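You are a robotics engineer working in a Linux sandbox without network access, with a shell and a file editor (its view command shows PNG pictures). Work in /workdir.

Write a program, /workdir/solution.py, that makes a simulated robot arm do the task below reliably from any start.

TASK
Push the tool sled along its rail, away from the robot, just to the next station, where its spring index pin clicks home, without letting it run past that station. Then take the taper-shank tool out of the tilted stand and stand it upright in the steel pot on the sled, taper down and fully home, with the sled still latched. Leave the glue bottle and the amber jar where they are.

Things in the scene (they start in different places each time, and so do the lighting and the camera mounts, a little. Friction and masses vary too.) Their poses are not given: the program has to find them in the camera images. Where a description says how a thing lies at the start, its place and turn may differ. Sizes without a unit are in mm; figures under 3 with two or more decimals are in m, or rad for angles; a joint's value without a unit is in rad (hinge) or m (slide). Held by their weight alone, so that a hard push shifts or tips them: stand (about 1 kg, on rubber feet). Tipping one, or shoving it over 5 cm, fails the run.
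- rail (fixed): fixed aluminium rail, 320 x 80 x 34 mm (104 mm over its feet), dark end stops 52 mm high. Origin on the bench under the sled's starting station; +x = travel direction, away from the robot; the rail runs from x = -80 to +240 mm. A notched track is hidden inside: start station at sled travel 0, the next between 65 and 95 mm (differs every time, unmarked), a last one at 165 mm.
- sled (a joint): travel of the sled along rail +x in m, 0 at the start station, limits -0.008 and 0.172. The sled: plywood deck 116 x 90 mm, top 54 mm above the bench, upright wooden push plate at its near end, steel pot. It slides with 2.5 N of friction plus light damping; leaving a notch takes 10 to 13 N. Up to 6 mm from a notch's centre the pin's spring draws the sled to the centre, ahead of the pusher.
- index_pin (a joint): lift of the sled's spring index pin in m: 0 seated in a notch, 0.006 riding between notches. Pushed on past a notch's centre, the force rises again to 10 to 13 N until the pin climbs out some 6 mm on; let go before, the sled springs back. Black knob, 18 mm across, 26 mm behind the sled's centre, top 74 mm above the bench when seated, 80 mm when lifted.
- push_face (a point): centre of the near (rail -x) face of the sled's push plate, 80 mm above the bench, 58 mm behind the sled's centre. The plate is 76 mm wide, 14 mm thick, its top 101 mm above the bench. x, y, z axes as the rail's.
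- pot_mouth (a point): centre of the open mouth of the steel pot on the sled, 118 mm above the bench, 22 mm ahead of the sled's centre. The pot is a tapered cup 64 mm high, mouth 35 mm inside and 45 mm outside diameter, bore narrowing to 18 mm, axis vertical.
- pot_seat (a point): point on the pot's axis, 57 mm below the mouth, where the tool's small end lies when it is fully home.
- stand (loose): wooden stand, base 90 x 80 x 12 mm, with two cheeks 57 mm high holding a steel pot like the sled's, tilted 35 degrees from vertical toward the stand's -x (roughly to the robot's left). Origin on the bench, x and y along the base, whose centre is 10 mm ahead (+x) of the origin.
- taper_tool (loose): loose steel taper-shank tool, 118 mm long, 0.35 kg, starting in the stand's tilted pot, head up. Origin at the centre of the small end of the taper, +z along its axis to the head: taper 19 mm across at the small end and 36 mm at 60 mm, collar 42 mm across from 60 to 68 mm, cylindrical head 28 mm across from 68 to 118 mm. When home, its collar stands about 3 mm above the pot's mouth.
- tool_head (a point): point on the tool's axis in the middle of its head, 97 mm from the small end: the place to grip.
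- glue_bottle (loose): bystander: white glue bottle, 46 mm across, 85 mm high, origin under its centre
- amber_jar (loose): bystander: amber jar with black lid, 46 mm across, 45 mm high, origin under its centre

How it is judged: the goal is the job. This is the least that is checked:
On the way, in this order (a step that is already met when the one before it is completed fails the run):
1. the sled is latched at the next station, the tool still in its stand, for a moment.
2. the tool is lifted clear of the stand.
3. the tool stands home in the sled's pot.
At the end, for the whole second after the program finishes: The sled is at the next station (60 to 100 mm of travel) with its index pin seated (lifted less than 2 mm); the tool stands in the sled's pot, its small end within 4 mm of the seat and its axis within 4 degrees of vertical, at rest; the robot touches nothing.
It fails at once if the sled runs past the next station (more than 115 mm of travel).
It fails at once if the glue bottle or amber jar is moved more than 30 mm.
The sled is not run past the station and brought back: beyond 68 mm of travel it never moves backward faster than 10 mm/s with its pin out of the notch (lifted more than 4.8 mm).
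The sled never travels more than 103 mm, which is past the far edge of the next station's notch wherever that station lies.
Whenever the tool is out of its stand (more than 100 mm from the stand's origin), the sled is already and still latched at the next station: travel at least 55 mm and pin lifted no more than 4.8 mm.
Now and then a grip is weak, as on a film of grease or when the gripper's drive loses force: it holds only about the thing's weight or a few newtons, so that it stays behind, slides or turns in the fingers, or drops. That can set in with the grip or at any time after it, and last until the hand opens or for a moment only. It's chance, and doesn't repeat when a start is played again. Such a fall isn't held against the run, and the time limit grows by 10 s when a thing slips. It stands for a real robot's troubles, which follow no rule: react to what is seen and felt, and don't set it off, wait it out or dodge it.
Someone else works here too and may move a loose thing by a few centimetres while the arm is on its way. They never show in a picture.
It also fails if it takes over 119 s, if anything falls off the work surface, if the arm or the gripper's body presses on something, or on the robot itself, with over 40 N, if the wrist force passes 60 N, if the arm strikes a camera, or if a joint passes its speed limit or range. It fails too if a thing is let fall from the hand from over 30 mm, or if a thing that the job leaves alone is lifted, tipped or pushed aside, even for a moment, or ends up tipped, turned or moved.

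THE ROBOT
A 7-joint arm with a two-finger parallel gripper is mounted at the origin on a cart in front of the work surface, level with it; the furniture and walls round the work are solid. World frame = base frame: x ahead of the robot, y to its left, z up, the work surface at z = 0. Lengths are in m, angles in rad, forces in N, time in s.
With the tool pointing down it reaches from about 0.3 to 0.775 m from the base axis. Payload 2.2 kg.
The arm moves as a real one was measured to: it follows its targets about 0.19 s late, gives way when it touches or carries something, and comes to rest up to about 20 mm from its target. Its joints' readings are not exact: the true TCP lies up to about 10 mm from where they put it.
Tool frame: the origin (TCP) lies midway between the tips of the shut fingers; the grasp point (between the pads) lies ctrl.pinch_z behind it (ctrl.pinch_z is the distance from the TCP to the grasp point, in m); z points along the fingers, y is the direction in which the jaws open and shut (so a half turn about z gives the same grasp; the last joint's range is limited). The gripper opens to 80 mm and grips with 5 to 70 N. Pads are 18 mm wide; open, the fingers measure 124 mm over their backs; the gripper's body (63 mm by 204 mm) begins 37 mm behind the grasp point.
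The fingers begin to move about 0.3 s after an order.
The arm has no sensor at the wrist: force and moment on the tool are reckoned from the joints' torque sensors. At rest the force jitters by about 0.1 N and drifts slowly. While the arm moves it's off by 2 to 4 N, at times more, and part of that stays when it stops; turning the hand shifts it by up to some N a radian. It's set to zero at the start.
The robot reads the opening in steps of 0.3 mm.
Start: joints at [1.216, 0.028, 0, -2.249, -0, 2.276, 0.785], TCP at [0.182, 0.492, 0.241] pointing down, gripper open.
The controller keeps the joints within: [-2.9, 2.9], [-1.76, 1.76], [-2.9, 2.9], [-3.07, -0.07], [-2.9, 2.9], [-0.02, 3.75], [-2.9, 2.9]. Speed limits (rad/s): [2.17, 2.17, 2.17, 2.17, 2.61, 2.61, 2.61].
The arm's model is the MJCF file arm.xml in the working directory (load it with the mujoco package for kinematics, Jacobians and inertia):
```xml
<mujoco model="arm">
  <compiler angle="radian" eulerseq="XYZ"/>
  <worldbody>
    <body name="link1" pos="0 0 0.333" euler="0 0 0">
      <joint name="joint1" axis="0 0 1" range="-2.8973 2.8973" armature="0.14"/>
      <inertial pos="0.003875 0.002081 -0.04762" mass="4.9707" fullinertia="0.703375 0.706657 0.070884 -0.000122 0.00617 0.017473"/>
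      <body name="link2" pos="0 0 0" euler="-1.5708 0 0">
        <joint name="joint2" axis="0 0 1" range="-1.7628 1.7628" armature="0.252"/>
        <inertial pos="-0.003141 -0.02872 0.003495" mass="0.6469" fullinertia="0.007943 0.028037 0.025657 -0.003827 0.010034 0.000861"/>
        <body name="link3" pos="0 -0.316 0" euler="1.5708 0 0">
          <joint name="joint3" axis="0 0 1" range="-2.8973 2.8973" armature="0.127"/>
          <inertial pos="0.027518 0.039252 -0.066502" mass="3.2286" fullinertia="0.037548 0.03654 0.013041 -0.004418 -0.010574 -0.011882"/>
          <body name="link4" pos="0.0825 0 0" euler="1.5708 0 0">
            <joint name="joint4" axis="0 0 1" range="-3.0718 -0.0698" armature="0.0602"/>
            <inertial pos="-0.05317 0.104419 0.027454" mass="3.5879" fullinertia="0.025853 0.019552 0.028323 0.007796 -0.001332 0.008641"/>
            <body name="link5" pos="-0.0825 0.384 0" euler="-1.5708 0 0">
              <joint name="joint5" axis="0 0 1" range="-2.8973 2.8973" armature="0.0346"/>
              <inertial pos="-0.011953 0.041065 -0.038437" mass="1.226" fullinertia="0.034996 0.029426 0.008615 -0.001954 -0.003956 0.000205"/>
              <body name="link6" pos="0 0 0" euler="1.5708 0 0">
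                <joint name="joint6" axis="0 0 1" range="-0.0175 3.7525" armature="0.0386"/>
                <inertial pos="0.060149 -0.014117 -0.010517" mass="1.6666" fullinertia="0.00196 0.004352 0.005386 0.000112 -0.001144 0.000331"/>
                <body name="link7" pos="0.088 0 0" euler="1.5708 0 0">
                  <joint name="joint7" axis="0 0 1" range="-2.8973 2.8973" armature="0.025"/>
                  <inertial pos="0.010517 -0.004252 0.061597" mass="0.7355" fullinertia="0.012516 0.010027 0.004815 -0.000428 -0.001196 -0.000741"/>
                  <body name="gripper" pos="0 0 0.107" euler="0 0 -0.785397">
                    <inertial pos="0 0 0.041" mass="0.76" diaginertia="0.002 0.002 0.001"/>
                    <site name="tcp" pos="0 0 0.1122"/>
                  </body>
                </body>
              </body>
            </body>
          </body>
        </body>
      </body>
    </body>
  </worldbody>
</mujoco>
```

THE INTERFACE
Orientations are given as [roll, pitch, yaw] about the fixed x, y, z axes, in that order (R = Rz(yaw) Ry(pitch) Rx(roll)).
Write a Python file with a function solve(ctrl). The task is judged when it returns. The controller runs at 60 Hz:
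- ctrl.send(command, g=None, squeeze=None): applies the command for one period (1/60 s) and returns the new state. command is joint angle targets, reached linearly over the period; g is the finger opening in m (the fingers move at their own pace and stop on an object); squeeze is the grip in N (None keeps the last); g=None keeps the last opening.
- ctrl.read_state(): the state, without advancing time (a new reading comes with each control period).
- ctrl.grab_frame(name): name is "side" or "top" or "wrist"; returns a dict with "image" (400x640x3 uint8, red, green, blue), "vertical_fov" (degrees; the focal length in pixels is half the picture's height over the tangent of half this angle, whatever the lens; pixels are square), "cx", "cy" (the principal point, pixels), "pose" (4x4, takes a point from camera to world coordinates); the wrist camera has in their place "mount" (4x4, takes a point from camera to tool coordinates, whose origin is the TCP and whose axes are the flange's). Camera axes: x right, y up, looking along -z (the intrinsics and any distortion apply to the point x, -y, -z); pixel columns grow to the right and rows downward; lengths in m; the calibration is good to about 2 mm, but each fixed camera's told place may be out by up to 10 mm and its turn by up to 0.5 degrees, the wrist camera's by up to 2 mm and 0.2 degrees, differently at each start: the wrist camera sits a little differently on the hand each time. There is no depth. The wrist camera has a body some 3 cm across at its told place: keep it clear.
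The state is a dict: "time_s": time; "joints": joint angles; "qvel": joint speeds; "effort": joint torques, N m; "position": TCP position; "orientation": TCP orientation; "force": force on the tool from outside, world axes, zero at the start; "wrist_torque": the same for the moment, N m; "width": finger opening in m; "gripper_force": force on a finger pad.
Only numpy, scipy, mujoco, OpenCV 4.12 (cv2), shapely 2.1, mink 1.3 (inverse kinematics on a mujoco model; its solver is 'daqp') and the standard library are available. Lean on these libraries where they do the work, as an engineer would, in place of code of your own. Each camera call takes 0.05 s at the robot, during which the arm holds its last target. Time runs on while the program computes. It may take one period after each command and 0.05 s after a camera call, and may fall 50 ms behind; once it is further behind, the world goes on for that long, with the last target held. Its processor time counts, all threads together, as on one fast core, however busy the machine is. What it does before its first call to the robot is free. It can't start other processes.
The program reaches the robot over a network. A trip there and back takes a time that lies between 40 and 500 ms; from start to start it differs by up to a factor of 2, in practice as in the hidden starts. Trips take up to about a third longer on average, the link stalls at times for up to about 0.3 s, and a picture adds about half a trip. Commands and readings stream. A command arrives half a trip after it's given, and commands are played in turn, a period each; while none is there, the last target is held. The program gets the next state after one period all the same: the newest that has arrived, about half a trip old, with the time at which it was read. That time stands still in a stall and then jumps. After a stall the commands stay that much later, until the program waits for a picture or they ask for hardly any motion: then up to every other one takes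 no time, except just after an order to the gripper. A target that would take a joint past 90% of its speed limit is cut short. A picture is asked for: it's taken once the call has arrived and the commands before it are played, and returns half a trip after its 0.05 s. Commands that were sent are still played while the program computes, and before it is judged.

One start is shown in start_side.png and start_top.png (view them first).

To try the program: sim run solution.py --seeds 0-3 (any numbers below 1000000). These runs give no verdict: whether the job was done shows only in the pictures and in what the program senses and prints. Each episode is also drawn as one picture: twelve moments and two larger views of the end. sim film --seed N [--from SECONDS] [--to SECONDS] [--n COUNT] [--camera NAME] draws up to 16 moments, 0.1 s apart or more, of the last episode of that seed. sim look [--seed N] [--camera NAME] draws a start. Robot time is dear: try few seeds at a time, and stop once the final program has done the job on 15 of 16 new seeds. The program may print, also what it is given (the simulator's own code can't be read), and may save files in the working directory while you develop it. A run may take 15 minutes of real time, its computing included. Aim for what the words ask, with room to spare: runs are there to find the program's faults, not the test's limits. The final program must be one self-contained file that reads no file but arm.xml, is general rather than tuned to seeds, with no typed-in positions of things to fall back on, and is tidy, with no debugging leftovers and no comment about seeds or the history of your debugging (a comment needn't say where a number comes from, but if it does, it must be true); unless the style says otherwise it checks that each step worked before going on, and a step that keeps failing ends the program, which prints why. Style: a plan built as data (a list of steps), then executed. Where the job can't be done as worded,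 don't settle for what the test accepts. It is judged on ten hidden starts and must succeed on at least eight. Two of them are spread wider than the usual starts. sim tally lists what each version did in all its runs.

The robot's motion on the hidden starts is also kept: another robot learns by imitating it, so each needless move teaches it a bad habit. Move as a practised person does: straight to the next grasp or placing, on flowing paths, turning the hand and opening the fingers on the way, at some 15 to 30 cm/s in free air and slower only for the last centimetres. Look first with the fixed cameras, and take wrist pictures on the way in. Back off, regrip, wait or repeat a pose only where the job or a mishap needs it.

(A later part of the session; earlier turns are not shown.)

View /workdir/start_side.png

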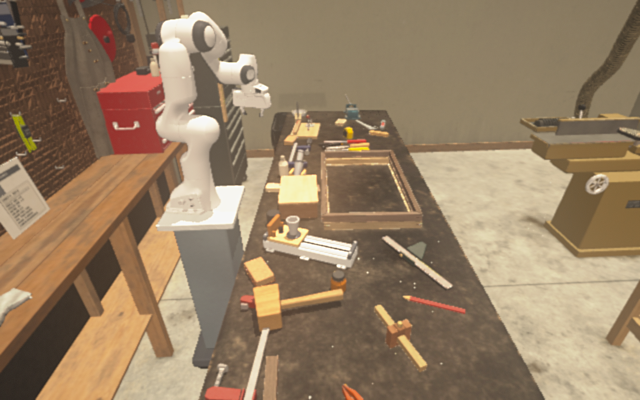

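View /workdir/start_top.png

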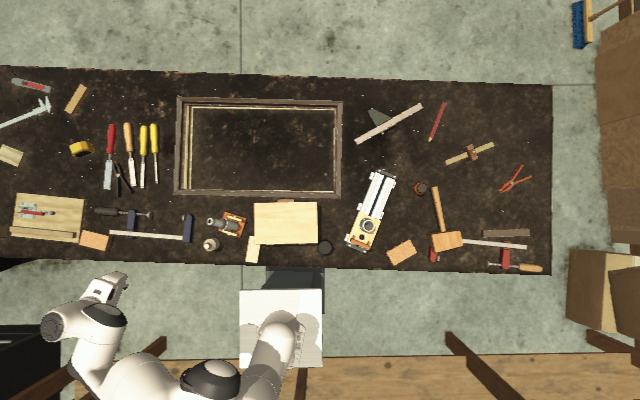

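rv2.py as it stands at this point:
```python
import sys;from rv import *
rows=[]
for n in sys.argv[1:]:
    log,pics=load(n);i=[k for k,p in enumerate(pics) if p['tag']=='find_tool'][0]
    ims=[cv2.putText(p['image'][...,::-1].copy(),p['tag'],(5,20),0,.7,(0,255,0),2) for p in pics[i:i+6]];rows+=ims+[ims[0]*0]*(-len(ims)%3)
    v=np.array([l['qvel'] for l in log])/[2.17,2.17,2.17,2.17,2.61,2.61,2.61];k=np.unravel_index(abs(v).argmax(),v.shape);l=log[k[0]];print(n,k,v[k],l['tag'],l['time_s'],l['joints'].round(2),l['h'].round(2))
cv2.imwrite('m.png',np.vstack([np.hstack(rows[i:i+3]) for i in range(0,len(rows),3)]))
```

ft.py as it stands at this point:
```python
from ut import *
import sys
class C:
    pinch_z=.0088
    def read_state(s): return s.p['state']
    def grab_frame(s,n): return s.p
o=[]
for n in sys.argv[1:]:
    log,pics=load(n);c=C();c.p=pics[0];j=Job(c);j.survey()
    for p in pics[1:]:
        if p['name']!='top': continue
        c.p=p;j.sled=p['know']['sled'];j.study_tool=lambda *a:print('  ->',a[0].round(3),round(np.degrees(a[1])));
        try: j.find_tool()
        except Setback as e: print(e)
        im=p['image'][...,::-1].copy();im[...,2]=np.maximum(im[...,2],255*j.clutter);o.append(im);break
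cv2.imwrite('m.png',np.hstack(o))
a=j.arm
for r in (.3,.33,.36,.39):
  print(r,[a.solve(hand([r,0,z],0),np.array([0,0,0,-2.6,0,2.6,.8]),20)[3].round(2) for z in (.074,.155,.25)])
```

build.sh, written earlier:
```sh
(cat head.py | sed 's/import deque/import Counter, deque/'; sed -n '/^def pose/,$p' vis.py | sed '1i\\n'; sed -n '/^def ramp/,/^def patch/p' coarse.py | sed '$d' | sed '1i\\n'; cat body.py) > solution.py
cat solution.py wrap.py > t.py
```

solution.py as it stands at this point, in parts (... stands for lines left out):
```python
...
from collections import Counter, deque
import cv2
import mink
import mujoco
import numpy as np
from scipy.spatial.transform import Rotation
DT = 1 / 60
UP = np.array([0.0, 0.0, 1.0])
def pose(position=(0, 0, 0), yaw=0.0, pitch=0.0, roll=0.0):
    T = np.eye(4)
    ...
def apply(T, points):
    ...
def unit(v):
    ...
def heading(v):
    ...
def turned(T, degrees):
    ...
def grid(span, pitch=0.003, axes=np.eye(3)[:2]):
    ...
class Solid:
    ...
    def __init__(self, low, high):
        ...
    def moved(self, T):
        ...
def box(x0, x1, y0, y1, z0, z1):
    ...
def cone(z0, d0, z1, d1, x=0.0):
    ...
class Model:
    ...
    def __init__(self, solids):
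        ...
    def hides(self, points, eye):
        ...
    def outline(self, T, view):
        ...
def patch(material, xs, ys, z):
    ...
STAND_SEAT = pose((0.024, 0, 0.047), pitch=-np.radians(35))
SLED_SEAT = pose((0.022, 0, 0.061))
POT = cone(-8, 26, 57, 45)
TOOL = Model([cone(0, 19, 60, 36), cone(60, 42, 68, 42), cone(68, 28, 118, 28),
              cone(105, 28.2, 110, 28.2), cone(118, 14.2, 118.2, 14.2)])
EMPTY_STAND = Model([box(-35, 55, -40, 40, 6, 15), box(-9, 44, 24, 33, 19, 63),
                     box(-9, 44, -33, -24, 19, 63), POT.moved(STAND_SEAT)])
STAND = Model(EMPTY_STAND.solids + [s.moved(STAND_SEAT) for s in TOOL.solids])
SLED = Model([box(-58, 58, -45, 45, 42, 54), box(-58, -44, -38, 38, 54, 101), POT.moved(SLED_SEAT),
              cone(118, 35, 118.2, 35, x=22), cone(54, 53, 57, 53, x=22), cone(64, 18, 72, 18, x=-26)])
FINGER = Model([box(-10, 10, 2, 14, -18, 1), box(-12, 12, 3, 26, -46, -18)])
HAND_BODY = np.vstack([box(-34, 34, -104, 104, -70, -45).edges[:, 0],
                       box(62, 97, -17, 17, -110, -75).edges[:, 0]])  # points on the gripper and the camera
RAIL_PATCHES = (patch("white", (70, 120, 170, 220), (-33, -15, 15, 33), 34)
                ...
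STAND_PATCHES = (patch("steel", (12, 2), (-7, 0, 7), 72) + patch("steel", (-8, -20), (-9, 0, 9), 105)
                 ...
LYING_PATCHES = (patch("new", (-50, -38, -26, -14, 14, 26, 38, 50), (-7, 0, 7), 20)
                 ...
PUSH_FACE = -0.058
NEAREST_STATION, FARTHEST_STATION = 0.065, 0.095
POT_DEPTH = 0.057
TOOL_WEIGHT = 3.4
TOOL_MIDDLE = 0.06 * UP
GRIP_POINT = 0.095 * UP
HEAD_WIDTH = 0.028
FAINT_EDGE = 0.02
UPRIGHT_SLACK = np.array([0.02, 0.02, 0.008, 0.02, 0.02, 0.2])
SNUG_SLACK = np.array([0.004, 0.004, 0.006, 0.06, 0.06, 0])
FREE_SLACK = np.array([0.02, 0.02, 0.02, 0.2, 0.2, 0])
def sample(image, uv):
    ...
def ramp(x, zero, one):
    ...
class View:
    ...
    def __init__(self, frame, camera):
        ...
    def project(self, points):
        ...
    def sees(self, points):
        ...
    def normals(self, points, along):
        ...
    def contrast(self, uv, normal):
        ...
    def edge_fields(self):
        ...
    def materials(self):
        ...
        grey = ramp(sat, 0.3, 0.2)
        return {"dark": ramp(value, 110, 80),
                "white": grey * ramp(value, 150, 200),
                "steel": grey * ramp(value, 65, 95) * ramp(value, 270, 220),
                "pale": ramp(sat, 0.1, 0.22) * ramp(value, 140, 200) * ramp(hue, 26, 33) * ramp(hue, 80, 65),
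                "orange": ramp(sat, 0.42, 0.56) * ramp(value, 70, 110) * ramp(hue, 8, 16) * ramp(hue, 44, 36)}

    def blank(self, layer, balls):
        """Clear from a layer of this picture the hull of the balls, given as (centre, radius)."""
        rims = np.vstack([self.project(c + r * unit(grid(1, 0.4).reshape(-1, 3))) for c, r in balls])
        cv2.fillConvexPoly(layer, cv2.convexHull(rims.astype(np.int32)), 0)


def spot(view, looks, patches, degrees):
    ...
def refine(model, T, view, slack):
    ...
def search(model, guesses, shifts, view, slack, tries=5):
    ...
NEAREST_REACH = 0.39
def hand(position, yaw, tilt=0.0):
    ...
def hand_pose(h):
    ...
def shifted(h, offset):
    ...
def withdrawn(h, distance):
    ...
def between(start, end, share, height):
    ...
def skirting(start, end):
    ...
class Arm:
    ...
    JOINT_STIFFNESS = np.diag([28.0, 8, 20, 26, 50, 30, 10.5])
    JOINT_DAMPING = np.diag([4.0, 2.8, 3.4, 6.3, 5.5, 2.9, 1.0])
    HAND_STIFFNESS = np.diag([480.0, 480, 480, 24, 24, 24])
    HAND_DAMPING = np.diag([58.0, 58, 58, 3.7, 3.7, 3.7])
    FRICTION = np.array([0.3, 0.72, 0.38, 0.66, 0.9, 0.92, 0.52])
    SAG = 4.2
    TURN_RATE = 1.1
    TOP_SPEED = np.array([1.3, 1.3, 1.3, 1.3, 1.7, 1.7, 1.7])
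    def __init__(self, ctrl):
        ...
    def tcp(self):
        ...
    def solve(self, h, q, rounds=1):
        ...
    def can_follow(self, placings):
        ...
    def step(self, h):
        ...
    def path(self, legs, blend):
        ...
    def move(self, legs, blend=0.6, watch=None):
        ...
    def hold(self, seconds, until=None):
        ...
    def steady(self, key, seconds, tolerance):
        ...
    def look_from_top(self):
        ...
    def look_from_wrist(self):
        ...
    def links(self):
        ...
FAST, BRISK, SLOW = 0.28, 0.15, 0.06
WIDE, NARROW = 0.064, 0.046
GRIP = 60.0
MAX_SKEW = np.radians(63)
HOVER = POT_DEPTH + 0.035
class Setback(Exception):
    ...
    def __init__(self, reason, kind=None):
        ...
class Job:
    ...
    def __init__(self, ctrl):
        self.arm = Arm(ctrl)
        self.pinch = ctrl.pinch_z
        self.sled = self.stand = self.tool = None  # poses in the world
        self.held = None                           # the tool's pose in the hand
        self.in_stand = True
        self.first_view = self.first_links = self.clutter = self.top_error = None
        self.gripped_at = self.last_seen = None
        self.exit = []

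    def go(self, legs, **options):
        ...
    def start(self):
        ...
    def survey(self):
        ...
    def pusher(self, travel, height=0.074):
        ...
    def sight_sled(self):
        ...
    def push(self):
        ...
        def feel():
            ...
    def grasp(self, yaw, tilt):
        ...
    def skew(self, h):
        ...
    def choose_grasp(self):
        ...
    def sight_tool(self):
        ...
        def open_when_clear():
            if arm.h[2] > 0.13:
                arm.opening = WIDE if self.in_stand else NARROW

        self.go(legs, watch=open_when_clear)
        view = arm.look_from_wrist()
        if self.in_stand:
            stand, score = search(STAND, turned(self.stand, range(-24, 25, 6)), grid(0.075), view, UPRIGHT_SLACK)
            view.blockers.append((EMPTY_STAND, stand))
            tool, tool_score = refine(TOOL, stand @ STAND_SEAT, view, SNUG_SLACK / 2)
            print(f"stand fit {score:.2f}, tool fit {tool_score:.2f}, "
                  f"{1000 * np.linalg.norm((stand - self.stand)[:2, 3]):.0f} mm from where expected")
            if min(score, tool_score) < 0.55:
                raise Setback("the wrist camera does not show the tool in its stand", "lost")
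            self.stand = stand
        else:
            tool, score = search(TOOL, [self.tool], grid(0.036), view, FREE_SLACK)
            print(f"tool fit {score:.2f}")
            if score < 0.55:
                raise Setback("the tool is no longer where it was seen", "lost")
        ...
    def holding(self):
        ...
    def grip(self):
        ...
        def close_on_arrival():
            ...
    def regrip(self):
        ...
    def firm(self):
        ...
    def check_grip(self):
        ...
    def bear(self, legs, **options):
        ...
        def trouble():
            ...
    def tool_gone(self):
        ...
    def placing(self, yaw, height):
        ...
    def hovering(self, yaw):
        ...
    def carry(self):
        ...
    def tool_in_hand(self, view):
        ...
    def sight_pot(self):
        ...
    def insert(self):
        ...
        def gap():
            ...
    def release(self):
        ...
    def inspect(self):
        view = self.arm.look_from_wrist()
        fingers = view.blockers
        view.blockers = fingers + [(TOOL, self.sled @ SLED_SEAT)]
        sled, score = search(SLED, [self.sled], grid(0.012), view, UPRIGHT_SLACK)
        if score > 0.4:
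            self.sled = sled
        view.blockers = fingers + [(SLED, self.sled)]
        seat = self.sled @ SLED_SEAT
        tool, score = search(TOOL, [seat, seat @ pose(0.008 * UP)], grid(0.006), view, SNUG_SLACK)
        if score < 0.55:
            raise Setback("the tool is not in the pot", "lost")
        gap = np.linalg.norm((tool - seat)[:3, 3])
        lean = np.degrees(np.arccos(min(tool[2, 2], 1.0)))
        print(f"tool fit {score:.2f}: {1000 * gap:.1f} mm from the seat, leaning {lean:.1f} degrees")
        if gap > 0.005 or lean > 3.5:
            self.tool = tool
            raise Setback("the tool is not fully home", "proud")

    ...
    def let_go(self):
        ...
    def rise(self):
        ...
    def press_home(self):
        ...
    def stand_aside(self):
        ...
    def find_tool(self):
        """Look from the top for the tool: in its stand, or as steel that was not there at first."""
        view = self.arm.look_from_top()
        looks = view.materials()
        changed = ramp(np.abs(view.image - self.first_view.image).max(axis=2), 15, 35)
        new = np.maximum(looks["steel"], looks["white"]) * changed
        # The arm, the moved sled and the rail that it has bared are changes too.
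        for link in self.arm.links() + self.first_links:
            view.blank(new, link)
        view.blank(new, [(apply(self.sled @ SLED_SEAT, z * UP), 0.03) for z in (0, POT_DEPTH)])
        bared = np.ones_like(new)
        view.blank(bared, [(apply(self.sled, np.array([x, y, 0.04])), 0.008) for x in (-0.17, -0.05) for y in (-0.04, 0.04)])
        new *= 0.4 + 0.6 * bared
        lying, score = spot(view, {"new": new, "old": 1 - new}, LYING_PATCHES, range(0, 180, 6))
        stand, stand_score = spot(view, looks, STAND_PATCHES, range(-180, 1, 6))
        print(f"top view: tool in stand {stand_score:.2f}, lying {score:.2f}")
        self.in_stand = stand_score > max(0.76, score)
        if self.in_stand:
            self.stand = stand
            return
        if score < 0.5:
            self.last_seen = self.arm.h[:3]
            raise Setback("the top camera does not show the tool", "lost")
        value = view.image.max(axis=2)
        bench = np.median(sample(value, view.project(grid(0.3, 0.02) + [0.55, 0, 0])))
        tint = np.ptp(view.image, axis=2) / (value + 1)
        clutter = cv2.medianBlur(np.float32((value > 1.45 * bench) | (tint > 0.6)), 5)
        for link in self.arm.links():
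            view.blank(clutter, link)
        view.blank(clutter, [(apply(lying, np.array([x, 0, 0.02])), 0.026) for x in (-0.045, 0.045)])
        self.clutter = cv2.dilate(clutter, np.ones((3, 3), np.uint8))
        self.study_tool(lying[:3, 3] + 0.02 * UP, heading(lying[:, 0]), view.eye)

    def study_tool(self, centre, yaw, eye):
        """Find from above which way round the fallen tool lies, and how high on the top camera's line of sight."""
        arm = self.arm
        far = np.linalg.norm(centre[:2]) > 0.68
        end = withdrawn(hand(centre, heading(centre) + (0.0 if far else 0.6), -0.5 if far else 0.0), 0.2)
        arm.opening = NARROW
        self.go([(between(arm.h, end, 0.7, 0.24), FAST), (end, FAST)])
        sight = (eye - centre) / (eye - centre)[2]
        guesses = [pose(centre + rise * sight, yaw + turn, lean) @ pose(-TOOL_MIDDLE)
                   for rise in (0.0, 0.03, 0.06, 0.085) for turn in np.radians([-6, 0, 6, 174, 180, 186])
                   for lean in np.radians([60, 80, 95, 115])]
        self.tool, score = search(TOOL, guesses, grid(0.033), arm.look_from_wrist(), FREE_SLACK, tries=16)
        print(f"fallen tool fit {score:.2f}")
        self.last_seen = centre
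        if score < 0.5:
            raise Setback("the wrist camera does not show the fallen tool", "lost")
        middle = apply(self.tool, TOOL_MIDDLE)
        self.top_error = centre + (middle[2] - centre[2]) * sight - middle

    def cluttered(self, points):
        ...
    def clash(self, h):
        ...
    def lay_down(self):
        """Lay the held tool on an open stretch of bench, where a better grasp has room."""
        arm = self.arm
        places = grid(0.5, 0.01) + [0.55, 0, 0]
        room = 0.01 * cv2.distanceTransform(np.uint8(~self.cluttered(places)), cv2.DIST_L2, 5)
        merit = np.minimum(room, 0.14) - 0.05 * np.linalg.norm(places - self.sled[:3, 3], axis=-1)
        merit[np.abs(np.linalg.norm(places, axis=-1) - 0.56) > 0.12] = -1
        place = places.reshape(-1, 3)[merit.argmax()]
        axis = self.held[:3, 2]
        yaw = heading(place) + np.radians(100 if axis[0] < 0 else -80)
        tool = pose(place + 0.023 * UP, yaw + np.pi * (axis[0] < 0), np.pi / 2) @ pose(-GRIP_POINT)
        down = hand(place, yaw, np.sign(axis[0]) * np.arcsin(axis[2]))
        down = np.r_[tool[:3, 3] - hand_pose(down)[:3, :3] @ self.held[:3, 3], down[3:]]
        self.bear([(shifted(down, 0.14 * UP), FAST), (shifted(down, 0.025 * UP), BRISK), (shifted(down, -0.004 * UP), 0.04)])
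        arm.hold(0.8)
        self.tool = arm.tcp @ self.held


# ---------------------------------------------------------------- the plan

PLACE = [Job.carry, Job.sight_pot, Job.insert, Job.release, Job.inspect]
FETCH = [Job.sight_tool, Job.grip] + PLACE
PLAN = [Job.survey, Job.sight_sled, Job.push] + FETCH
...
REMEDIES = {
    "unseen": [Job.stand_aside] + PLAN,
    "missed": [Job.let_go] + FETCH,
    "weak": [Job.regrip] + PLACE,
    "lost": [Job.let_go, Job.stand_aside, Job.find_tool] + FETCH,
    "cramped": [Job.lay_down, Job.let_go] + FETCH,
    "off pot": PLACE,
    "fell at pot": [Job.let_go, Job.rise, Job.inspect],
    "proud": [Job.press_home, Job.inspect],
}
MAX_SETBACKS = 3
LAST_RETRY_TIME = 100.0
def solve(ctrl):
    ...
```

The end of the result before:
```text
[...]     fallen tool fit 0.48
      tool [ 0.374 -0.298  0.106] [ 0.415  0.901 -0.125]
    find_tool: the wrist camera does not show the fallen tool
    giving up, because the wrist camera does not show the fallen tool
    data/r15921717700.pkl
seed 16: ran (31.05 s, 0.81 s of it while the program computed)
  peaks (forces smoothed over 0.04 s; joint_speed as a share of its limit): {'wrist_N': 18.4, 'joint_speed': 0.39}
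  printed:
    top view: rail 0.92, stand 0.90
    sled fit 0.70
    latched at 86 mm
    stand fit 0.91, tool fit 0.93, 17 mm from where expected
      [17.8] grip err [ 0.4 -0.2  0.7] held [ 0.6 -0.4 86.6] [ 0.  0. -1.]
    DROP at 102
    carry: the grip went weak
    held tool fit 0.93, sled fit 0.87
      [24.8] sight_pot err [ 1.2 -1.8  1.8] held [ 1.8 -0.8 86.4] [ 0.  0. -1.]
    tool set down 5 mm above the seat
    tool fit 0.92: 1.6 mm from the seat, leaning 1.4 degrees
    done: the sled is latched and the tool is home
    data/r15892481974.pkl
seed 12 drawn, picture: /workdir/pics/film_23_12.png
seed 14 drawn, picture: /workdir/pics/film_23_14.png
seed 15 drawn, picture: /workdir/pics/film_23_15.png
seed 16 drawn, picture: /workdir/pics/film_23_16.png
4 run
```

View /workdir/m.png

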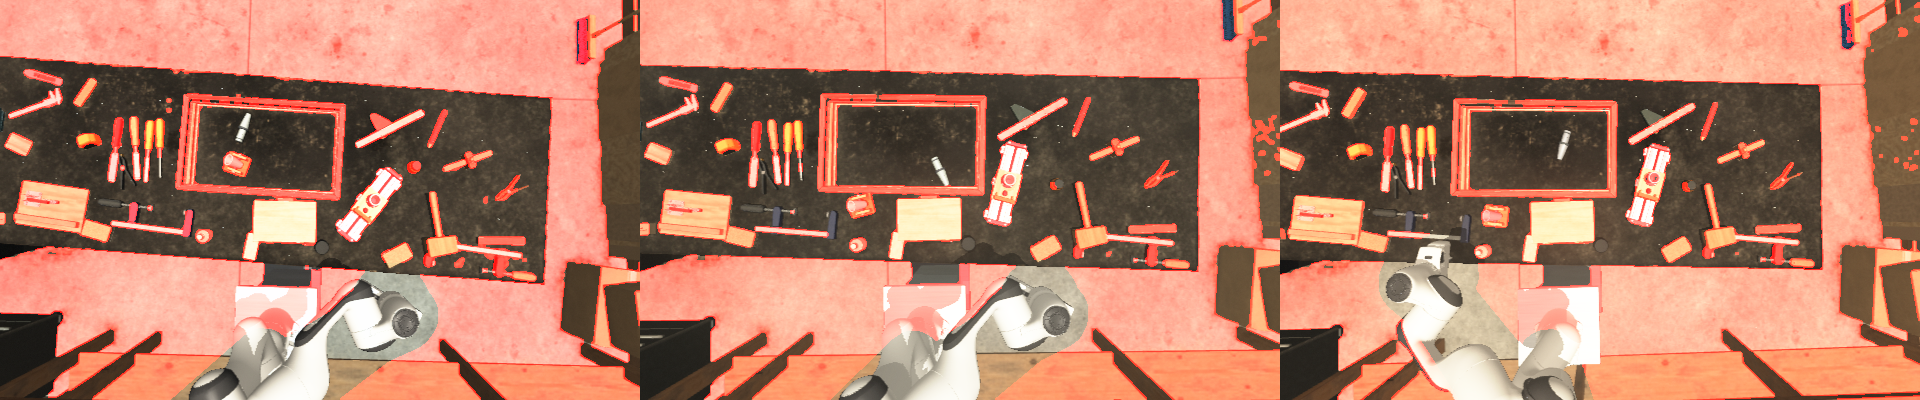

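```bash
cd /workdir; python rv2.py r15920583435 r15921286908 r15921717700
```

View /workdir/m.png

View /workdir/pics/film_23_15.png

```text
r15920583435 (np.int64(1843), np.int64(3)) -0.6504643916988223 lay_down 36.2083 [-0.2   0.42 -0.01 -1.69  0.03  1.98 -2.24] [ 0.5  -0.2   0.21  2.25 -0.07]
r15921286908 (np.int64(1961), np.int64(3)) -0.5664348157094372 lay_down 39.05 [-0.16  0.47 -0.01 -1.65  0.08  1.67 -2.22] [ 0.41 -0.2   0.18  2.02 -0.37]
r15921717700 (np.int64(1575), np.int64(6)) 0.657625398028696 sight_tool 31.4167 [ 0.25  0.39 -0.03 -2.18 -0.11  2.79  1.11] [ 0.59  0.13  0.1  -0.14 -0.26]
```

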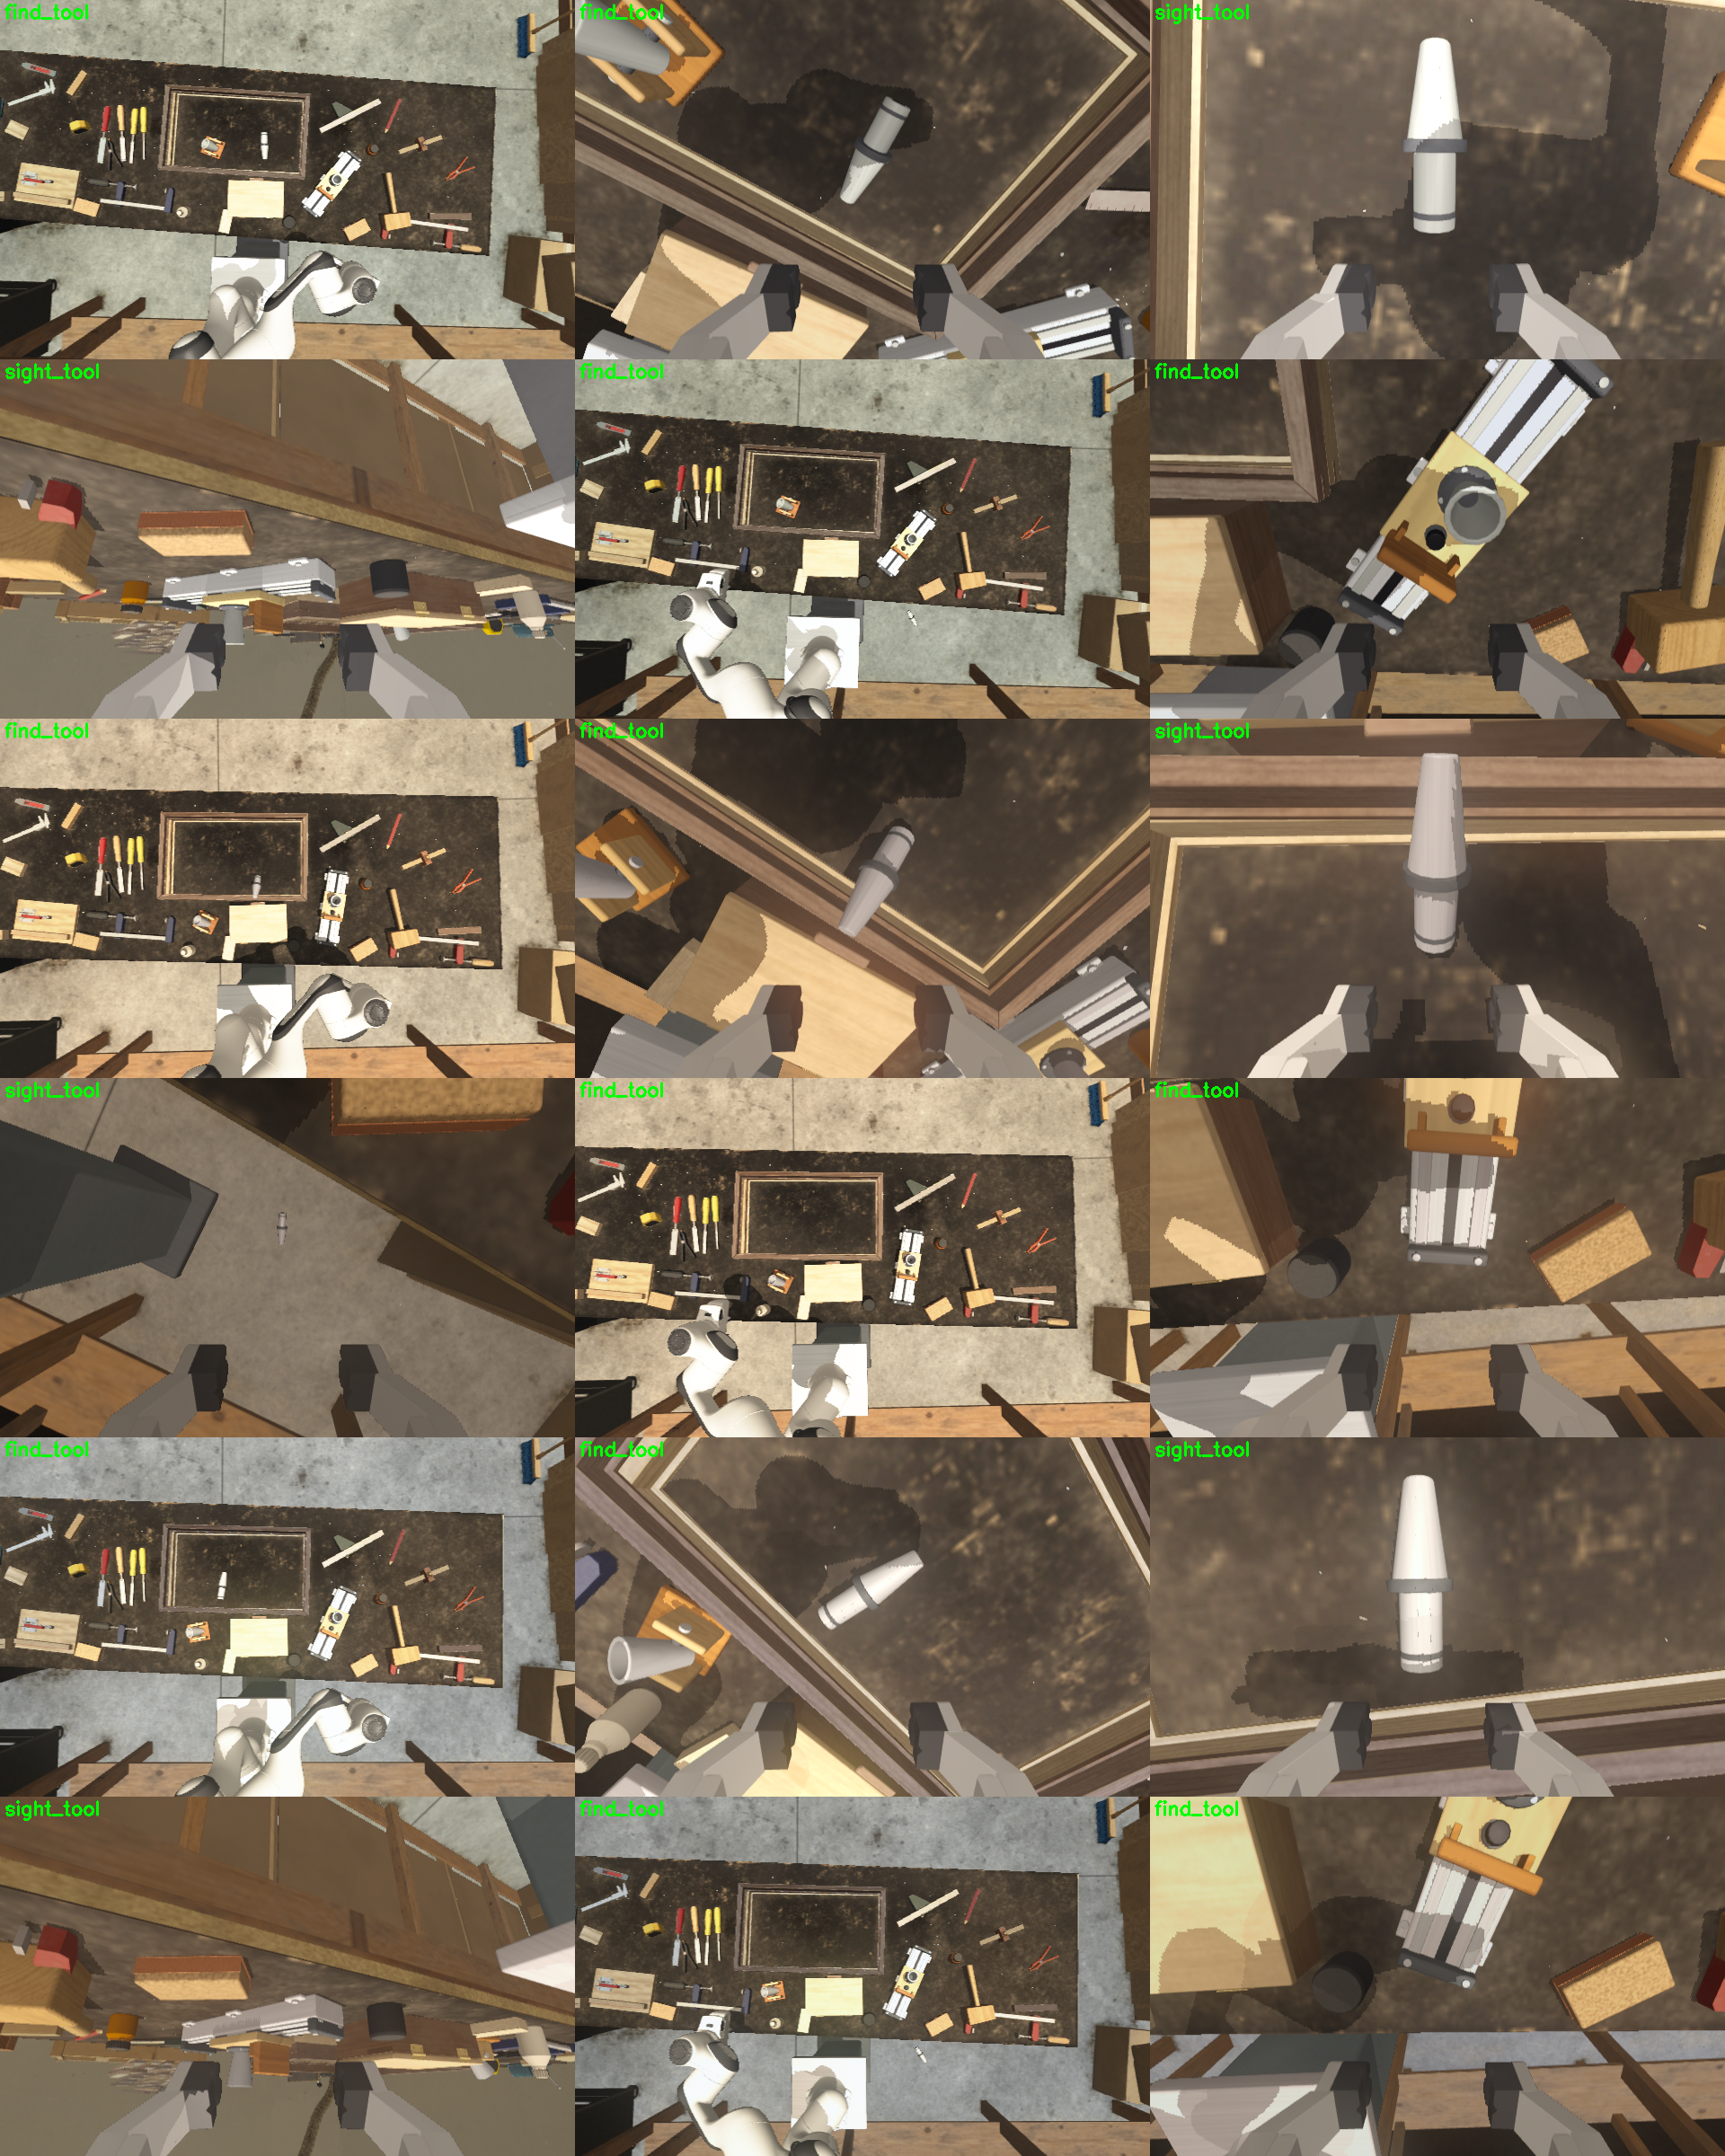

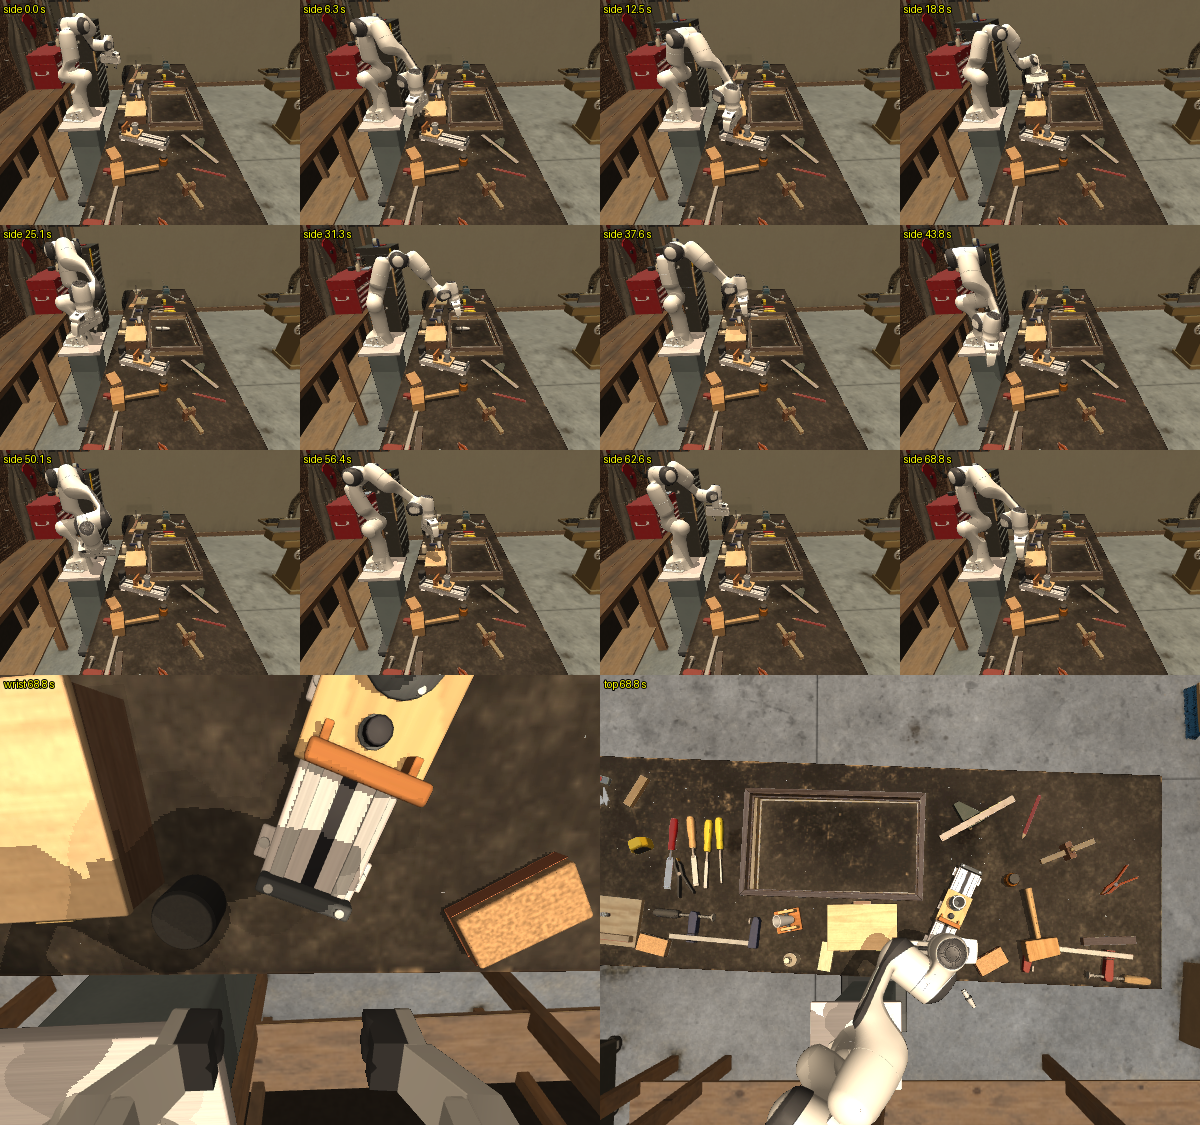

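```bash
cd /workdir; python - <<'E'
s=open('solution.py').read()
a=s.index("    def blank(self");b=s.index("def spot(")
s=s[:a]+'''    def clutter(self):
        """1 wherever the picture shows anything but the dark, bare bench."""
        value = self.image.max(axis=2)
        bench = np.median(sample(value, self.project(grid(0.3, 0.02) + [0.55, 0, 0])))
        tint = np.ptp(self.image, axis=2) / (value + 1)
        return cv2.medianBlur(np.float32((value > 1.45 * bench) | (tint > 0.6)), 5)

    def covered(self, bodies):
        """1 wherever a body would show; each body is the hull of some balls (centre, radius)."""
        mask = np.zeros(self.image.shape[:2], np.float32)
        for balls in bodies:
            rims = np.vstack([self.project(c + r * unit(grid(1, 0.4).reshape(-1, 3))) for c, r in balls])
            cv2.fillConvexPoly(mask, cv2.convexHull(rims.astype(np.int32)), 1)
        return mask


'''+s[b:]
a=s.index("        new = np.maximum(looks");b=s.index("        lying, score = spot")
s=s[:a]+'''        # The arm, the sled and the shadows on the bright rail have changed too.
        arm_now = view.covered(self.arm.links())
        pot = [(apply(self.sled @ SLED_SEAT, z * UP), 0.03) for z in (0, POT_DEPTH)]
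        rail = [(apply(self.sled, np.array([x, 0, 0.03])), 0.045) for x in (-0.13, 0.13)]
        changed *= (1 - arm_now) * (1 - view.covered(self.first_links + [pot] + self.ruled_out))
        new = np.maximum(looks["steel"], looks["white"]) * changed * (1 - 0.5 * view.covered([rail]))
'''+s[b:]
a=s.index("        value = view.image.max(axis=2)\n        bench = np.median(sample(value, view");b=s.index("        self.study_tool(lying")
s=s[:a]+'''        tool = view.covered([[(apply(lying, np.array([x, 0, 0.02])), 0.026) for x in (-0.045, 0.045)]])
        clutter = np.where(arm_now + tool > 0, self.first_view.clutter(), view.clutter())
        self.clutter = cv2.dilate(clutter, np.ones((3, 3), np.uint8))
'''+s[b:]
s=s.replace('''        if score < 0.5:
            raise Setback("the wrist camera does not show the fallen''','''        if score < 0.62:
            self.ruled_out.append([(centre, 0.04)])
            raise Setback("the wrist camera does not show the fallen''').replace("        self.exit = []\n\n    def go","        self.ruled_out = []\n        self.exit = []\n\n    def go")
s=s.replace('''            if score < 0.55:
                raise Setback("the tool is no longer''','''            if score < 0.62:
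                raise Setback("the tool is no longer''')
s=s.replace("0.05 * np.linalg.norm(places - self.sled[:3, 3], axis=-1)","0.05 * np.linalg.norm(places - self.tool[:3, 3], axis=-1)")
s=s.replace('''        self.bear([(shifted(down, 0.14 * UP), FAST), (shifted(down, 0.025 * UP), BRISK), (shifted(down, -0.004 * UP), 0.04)])
        arm.hold(0.8)
''','''        self.bear([(shifted(down, 0.14 * UP), FAST), (shifted(down, 0.025 * UP), BRISK),
                   (shifted(down, -0.006 * UP), 0.04)])
        arm.load = 0.0
        arm.hold(1.2)
        if not 0.0 < arm.state["position"][2] - arm.h[2] < 0.025:
            raise Setback("the tool was not felt to rest on the bench")
''')
open('solution.py','w').write(s)
E
python ft.py r15920583435 r15921286908 r15921717700 | head -9
cat > x_drop.py <<'E'
def _hook(s, g, f):
    if s.tag == 'carry' and not hasattr(s, 'done'):
        if not hasattr(s, 'at'): s.at = int(np.random.default_rng().integers(45, 160)); print('DROP at', s.at)
        if s.at < s.n < s.at + 12: return 0.036, f
        if s.n >= s.at + 12: s.done = 1
    return g, f
E
sh build.sh x_drop.py; sim run t.py --seeds 14,15,17,18 | tee out.txt
```

View /workdir/m.png

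```text
top view: rail 0.89, stand 0.87
top view: tool in stand 0.70, lying 0.99
  -> [ 0.648 -0.048  0.02 ] 6
top view: rail 0.90, stand 0.85
top view: tool in stand 0.66, lying 0.89
  -> [ 0.564 -0.012  0.02 ] 174
top view: rail 0.82, stand 0.88
top view: tool in stand 0.62, lying 0.99
  -> [0.632 0.14  0.02 ] 168
seed 14: ran (55.08 s, 1.98 s of it while the program computed)
  peaks (forces smoothed over 0.04 s; joint_speed as a share of its limit): {'wrist_N': 18.46, 'joint_speed': 0.64}
  printed:
    top view: rail 0.90, stand 0.85
    sled fit 0.68
    latched at 87 mm
    stand fit 0.92, tool fit 0.94, 24 mm from where expected
      [19.2] grip err [-0.2  0.5  1.5] held [ 0.4  0.3 87.6] [ 0.  0. -1.]
    DROP at 54
    carry: the tool slipped out of the fingers
    top view: tool in stand 0.59, lying 0.97
    fallen tool fit 0.90
      tool [0.495 0.196 0.079] [0.882 0.449 0.14 ]
    tool fit 0.87
      [36.4] grip err [1.2 1.2 0.7] held [65.6  0.  62.2] [-0.68 -0.01 -0.73]
    carry: the grip went weak
    carry: the grip went weak
    held tool fit 0.70, sled fit 0.71
      [47.2] sight_pot err [ 1.2  1.9 -2.6] held [65.3  1.1 62. ] [-0.69 -0.01 -0.72]
    tool set down -1 mm above the seat
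    tool fit 0.89: 1.5 mm from the seat, leaning 1.1 degrees
    done: the sled is latched and the tool is home
    data/r16040765906.pkl
seed 15: ran (45.83 s, 1.6 s of it while the program computed)
  peaks (forces smoothed over 0.04 s; joint_speed as a share of its limit): {'wrist_N': 21.67, 'joint_speed': 0.57}
  printed:
    top view: rail 0.82, stand 0.88
    sled fit 0.68
    latched at 83 mm
    stand fit 0.93, tool fit 0.91, 15 mm from where expected
      [18.6] grip err [ 0.7 -0.7  1.2] held [ 1.3 -0.6 86.7] [ 0.  0. -1.]
    DROP at 133
    carry: the tool slipped out of the fingers
    top view: tool in stand 0.62, lying 0.85
    fallen tool fit 0.93
      tool [ 0.479 -0.196  0.049] [0.307 0.618 0.724]
    tool fit 0.96
      [34.9] grip err [-1.8  2.8 11.2] held [42.6 -3.8 86.7] [-0.46  0.01 -0.89]
    held tool fit 0.90, sled fit 0.80
      [38.7] sight_pot err [-0.1 -1.6 -2.5] held [41.  -2.2 86.9] [-0.45  0.   -0.89]
    tool set down 4 mm above the seat
    tool fit 0.95: 2.4 mm from the seat, leaning 0.5 degrees
    done: the sled is latched and the tool is home
    data/r16031088171.pkl
seed 17: ran (45.41 s, 1.41 s of it while the program computed)
  peaks (forces smoothed over 0.04 s; joint_speed as a share of its limit): {'wrist_N': 47.56, 'joint_speed': 0.66}
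  printed:
    top view: rail 0.94, stand 0.66
    sled fit 0.78
    latched at 71 mm
    stand fit 0.92, tool fit 0.93, 24 mm from where expected
      [18.2] grip err [-0.1  0.1  1. ] held [ 0.5  0.  87.1] [ 0.  0. -1.]
    DROP at 126
    carry: the tool slipped out of the fingers
    top view: tool in stand 0.56, lying 0.90
    fallen tool fit 0.85
      tool [ 0.673 -0.327  0.038] [-0.223  0.923 -0.314]
    tool fit 0.84
      [36.0] grip err [-0.5  1.1  1. ] held [ 90.5  -0.  -40.3] [-0.94 -0.    0.34]
    grip: the tool lies too cramped for a grasp that can stand it up
    lay_down: the tool was not felt to rest on the bench
    giving up, because the tool was not felt to rest on the bench
    data/r16026318371.pkl
seed 18: ran (45.33 s, 1.42 s of it while the program computed)
  peaks (forces smoothed over 0.04 s; joint_speed as a share of its limit): {'wrist_N': 18.42, 'joint_speed': 0.62}
  printed:
    top view: rail 0.91, stand 0.89
    sled fit 0.69
    latched at 95 mm
    stand fit 0.87, tool fit 0.88, 18 mm from where expected
      [18.3] grip err [ 0.2 -0.5  1.5] held [ 1.3 -0.4 87.1] [ 0.  0. -1.]
    DROP at 67
    carry: the tool slipped out of the fingers
    top view: tool in stand 0.74, lying 0.98
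    fallen tool fit 0.86
      tool [ 0.721 -0.036  0.028] [0.53  0.829 0.178]
    tool fit 0.86
      [35.4] grip err [-1.6 -0.1  0.7] held [92.4 -2.5  9.8] [-0.98  0.01 -0.19]
    grip: the tool lies too cramped for a grasp that can stand it up
    lay_down: the tool was not felt to rest on the bench
    giving up, because the tool was not felt to rest on the bench
    data/r16026064403.pkl
seed 14 drawn, picture: /workdir/pics/film_27_14.png
seed 15 drawn, picture: /workdir/pics/film_27_15.png
seed 17 drawn, picture: /workdir/pics/film_27_17.png
seed 18 drawn, picture: /workdir/pics/film_27_18.png
4 run
```

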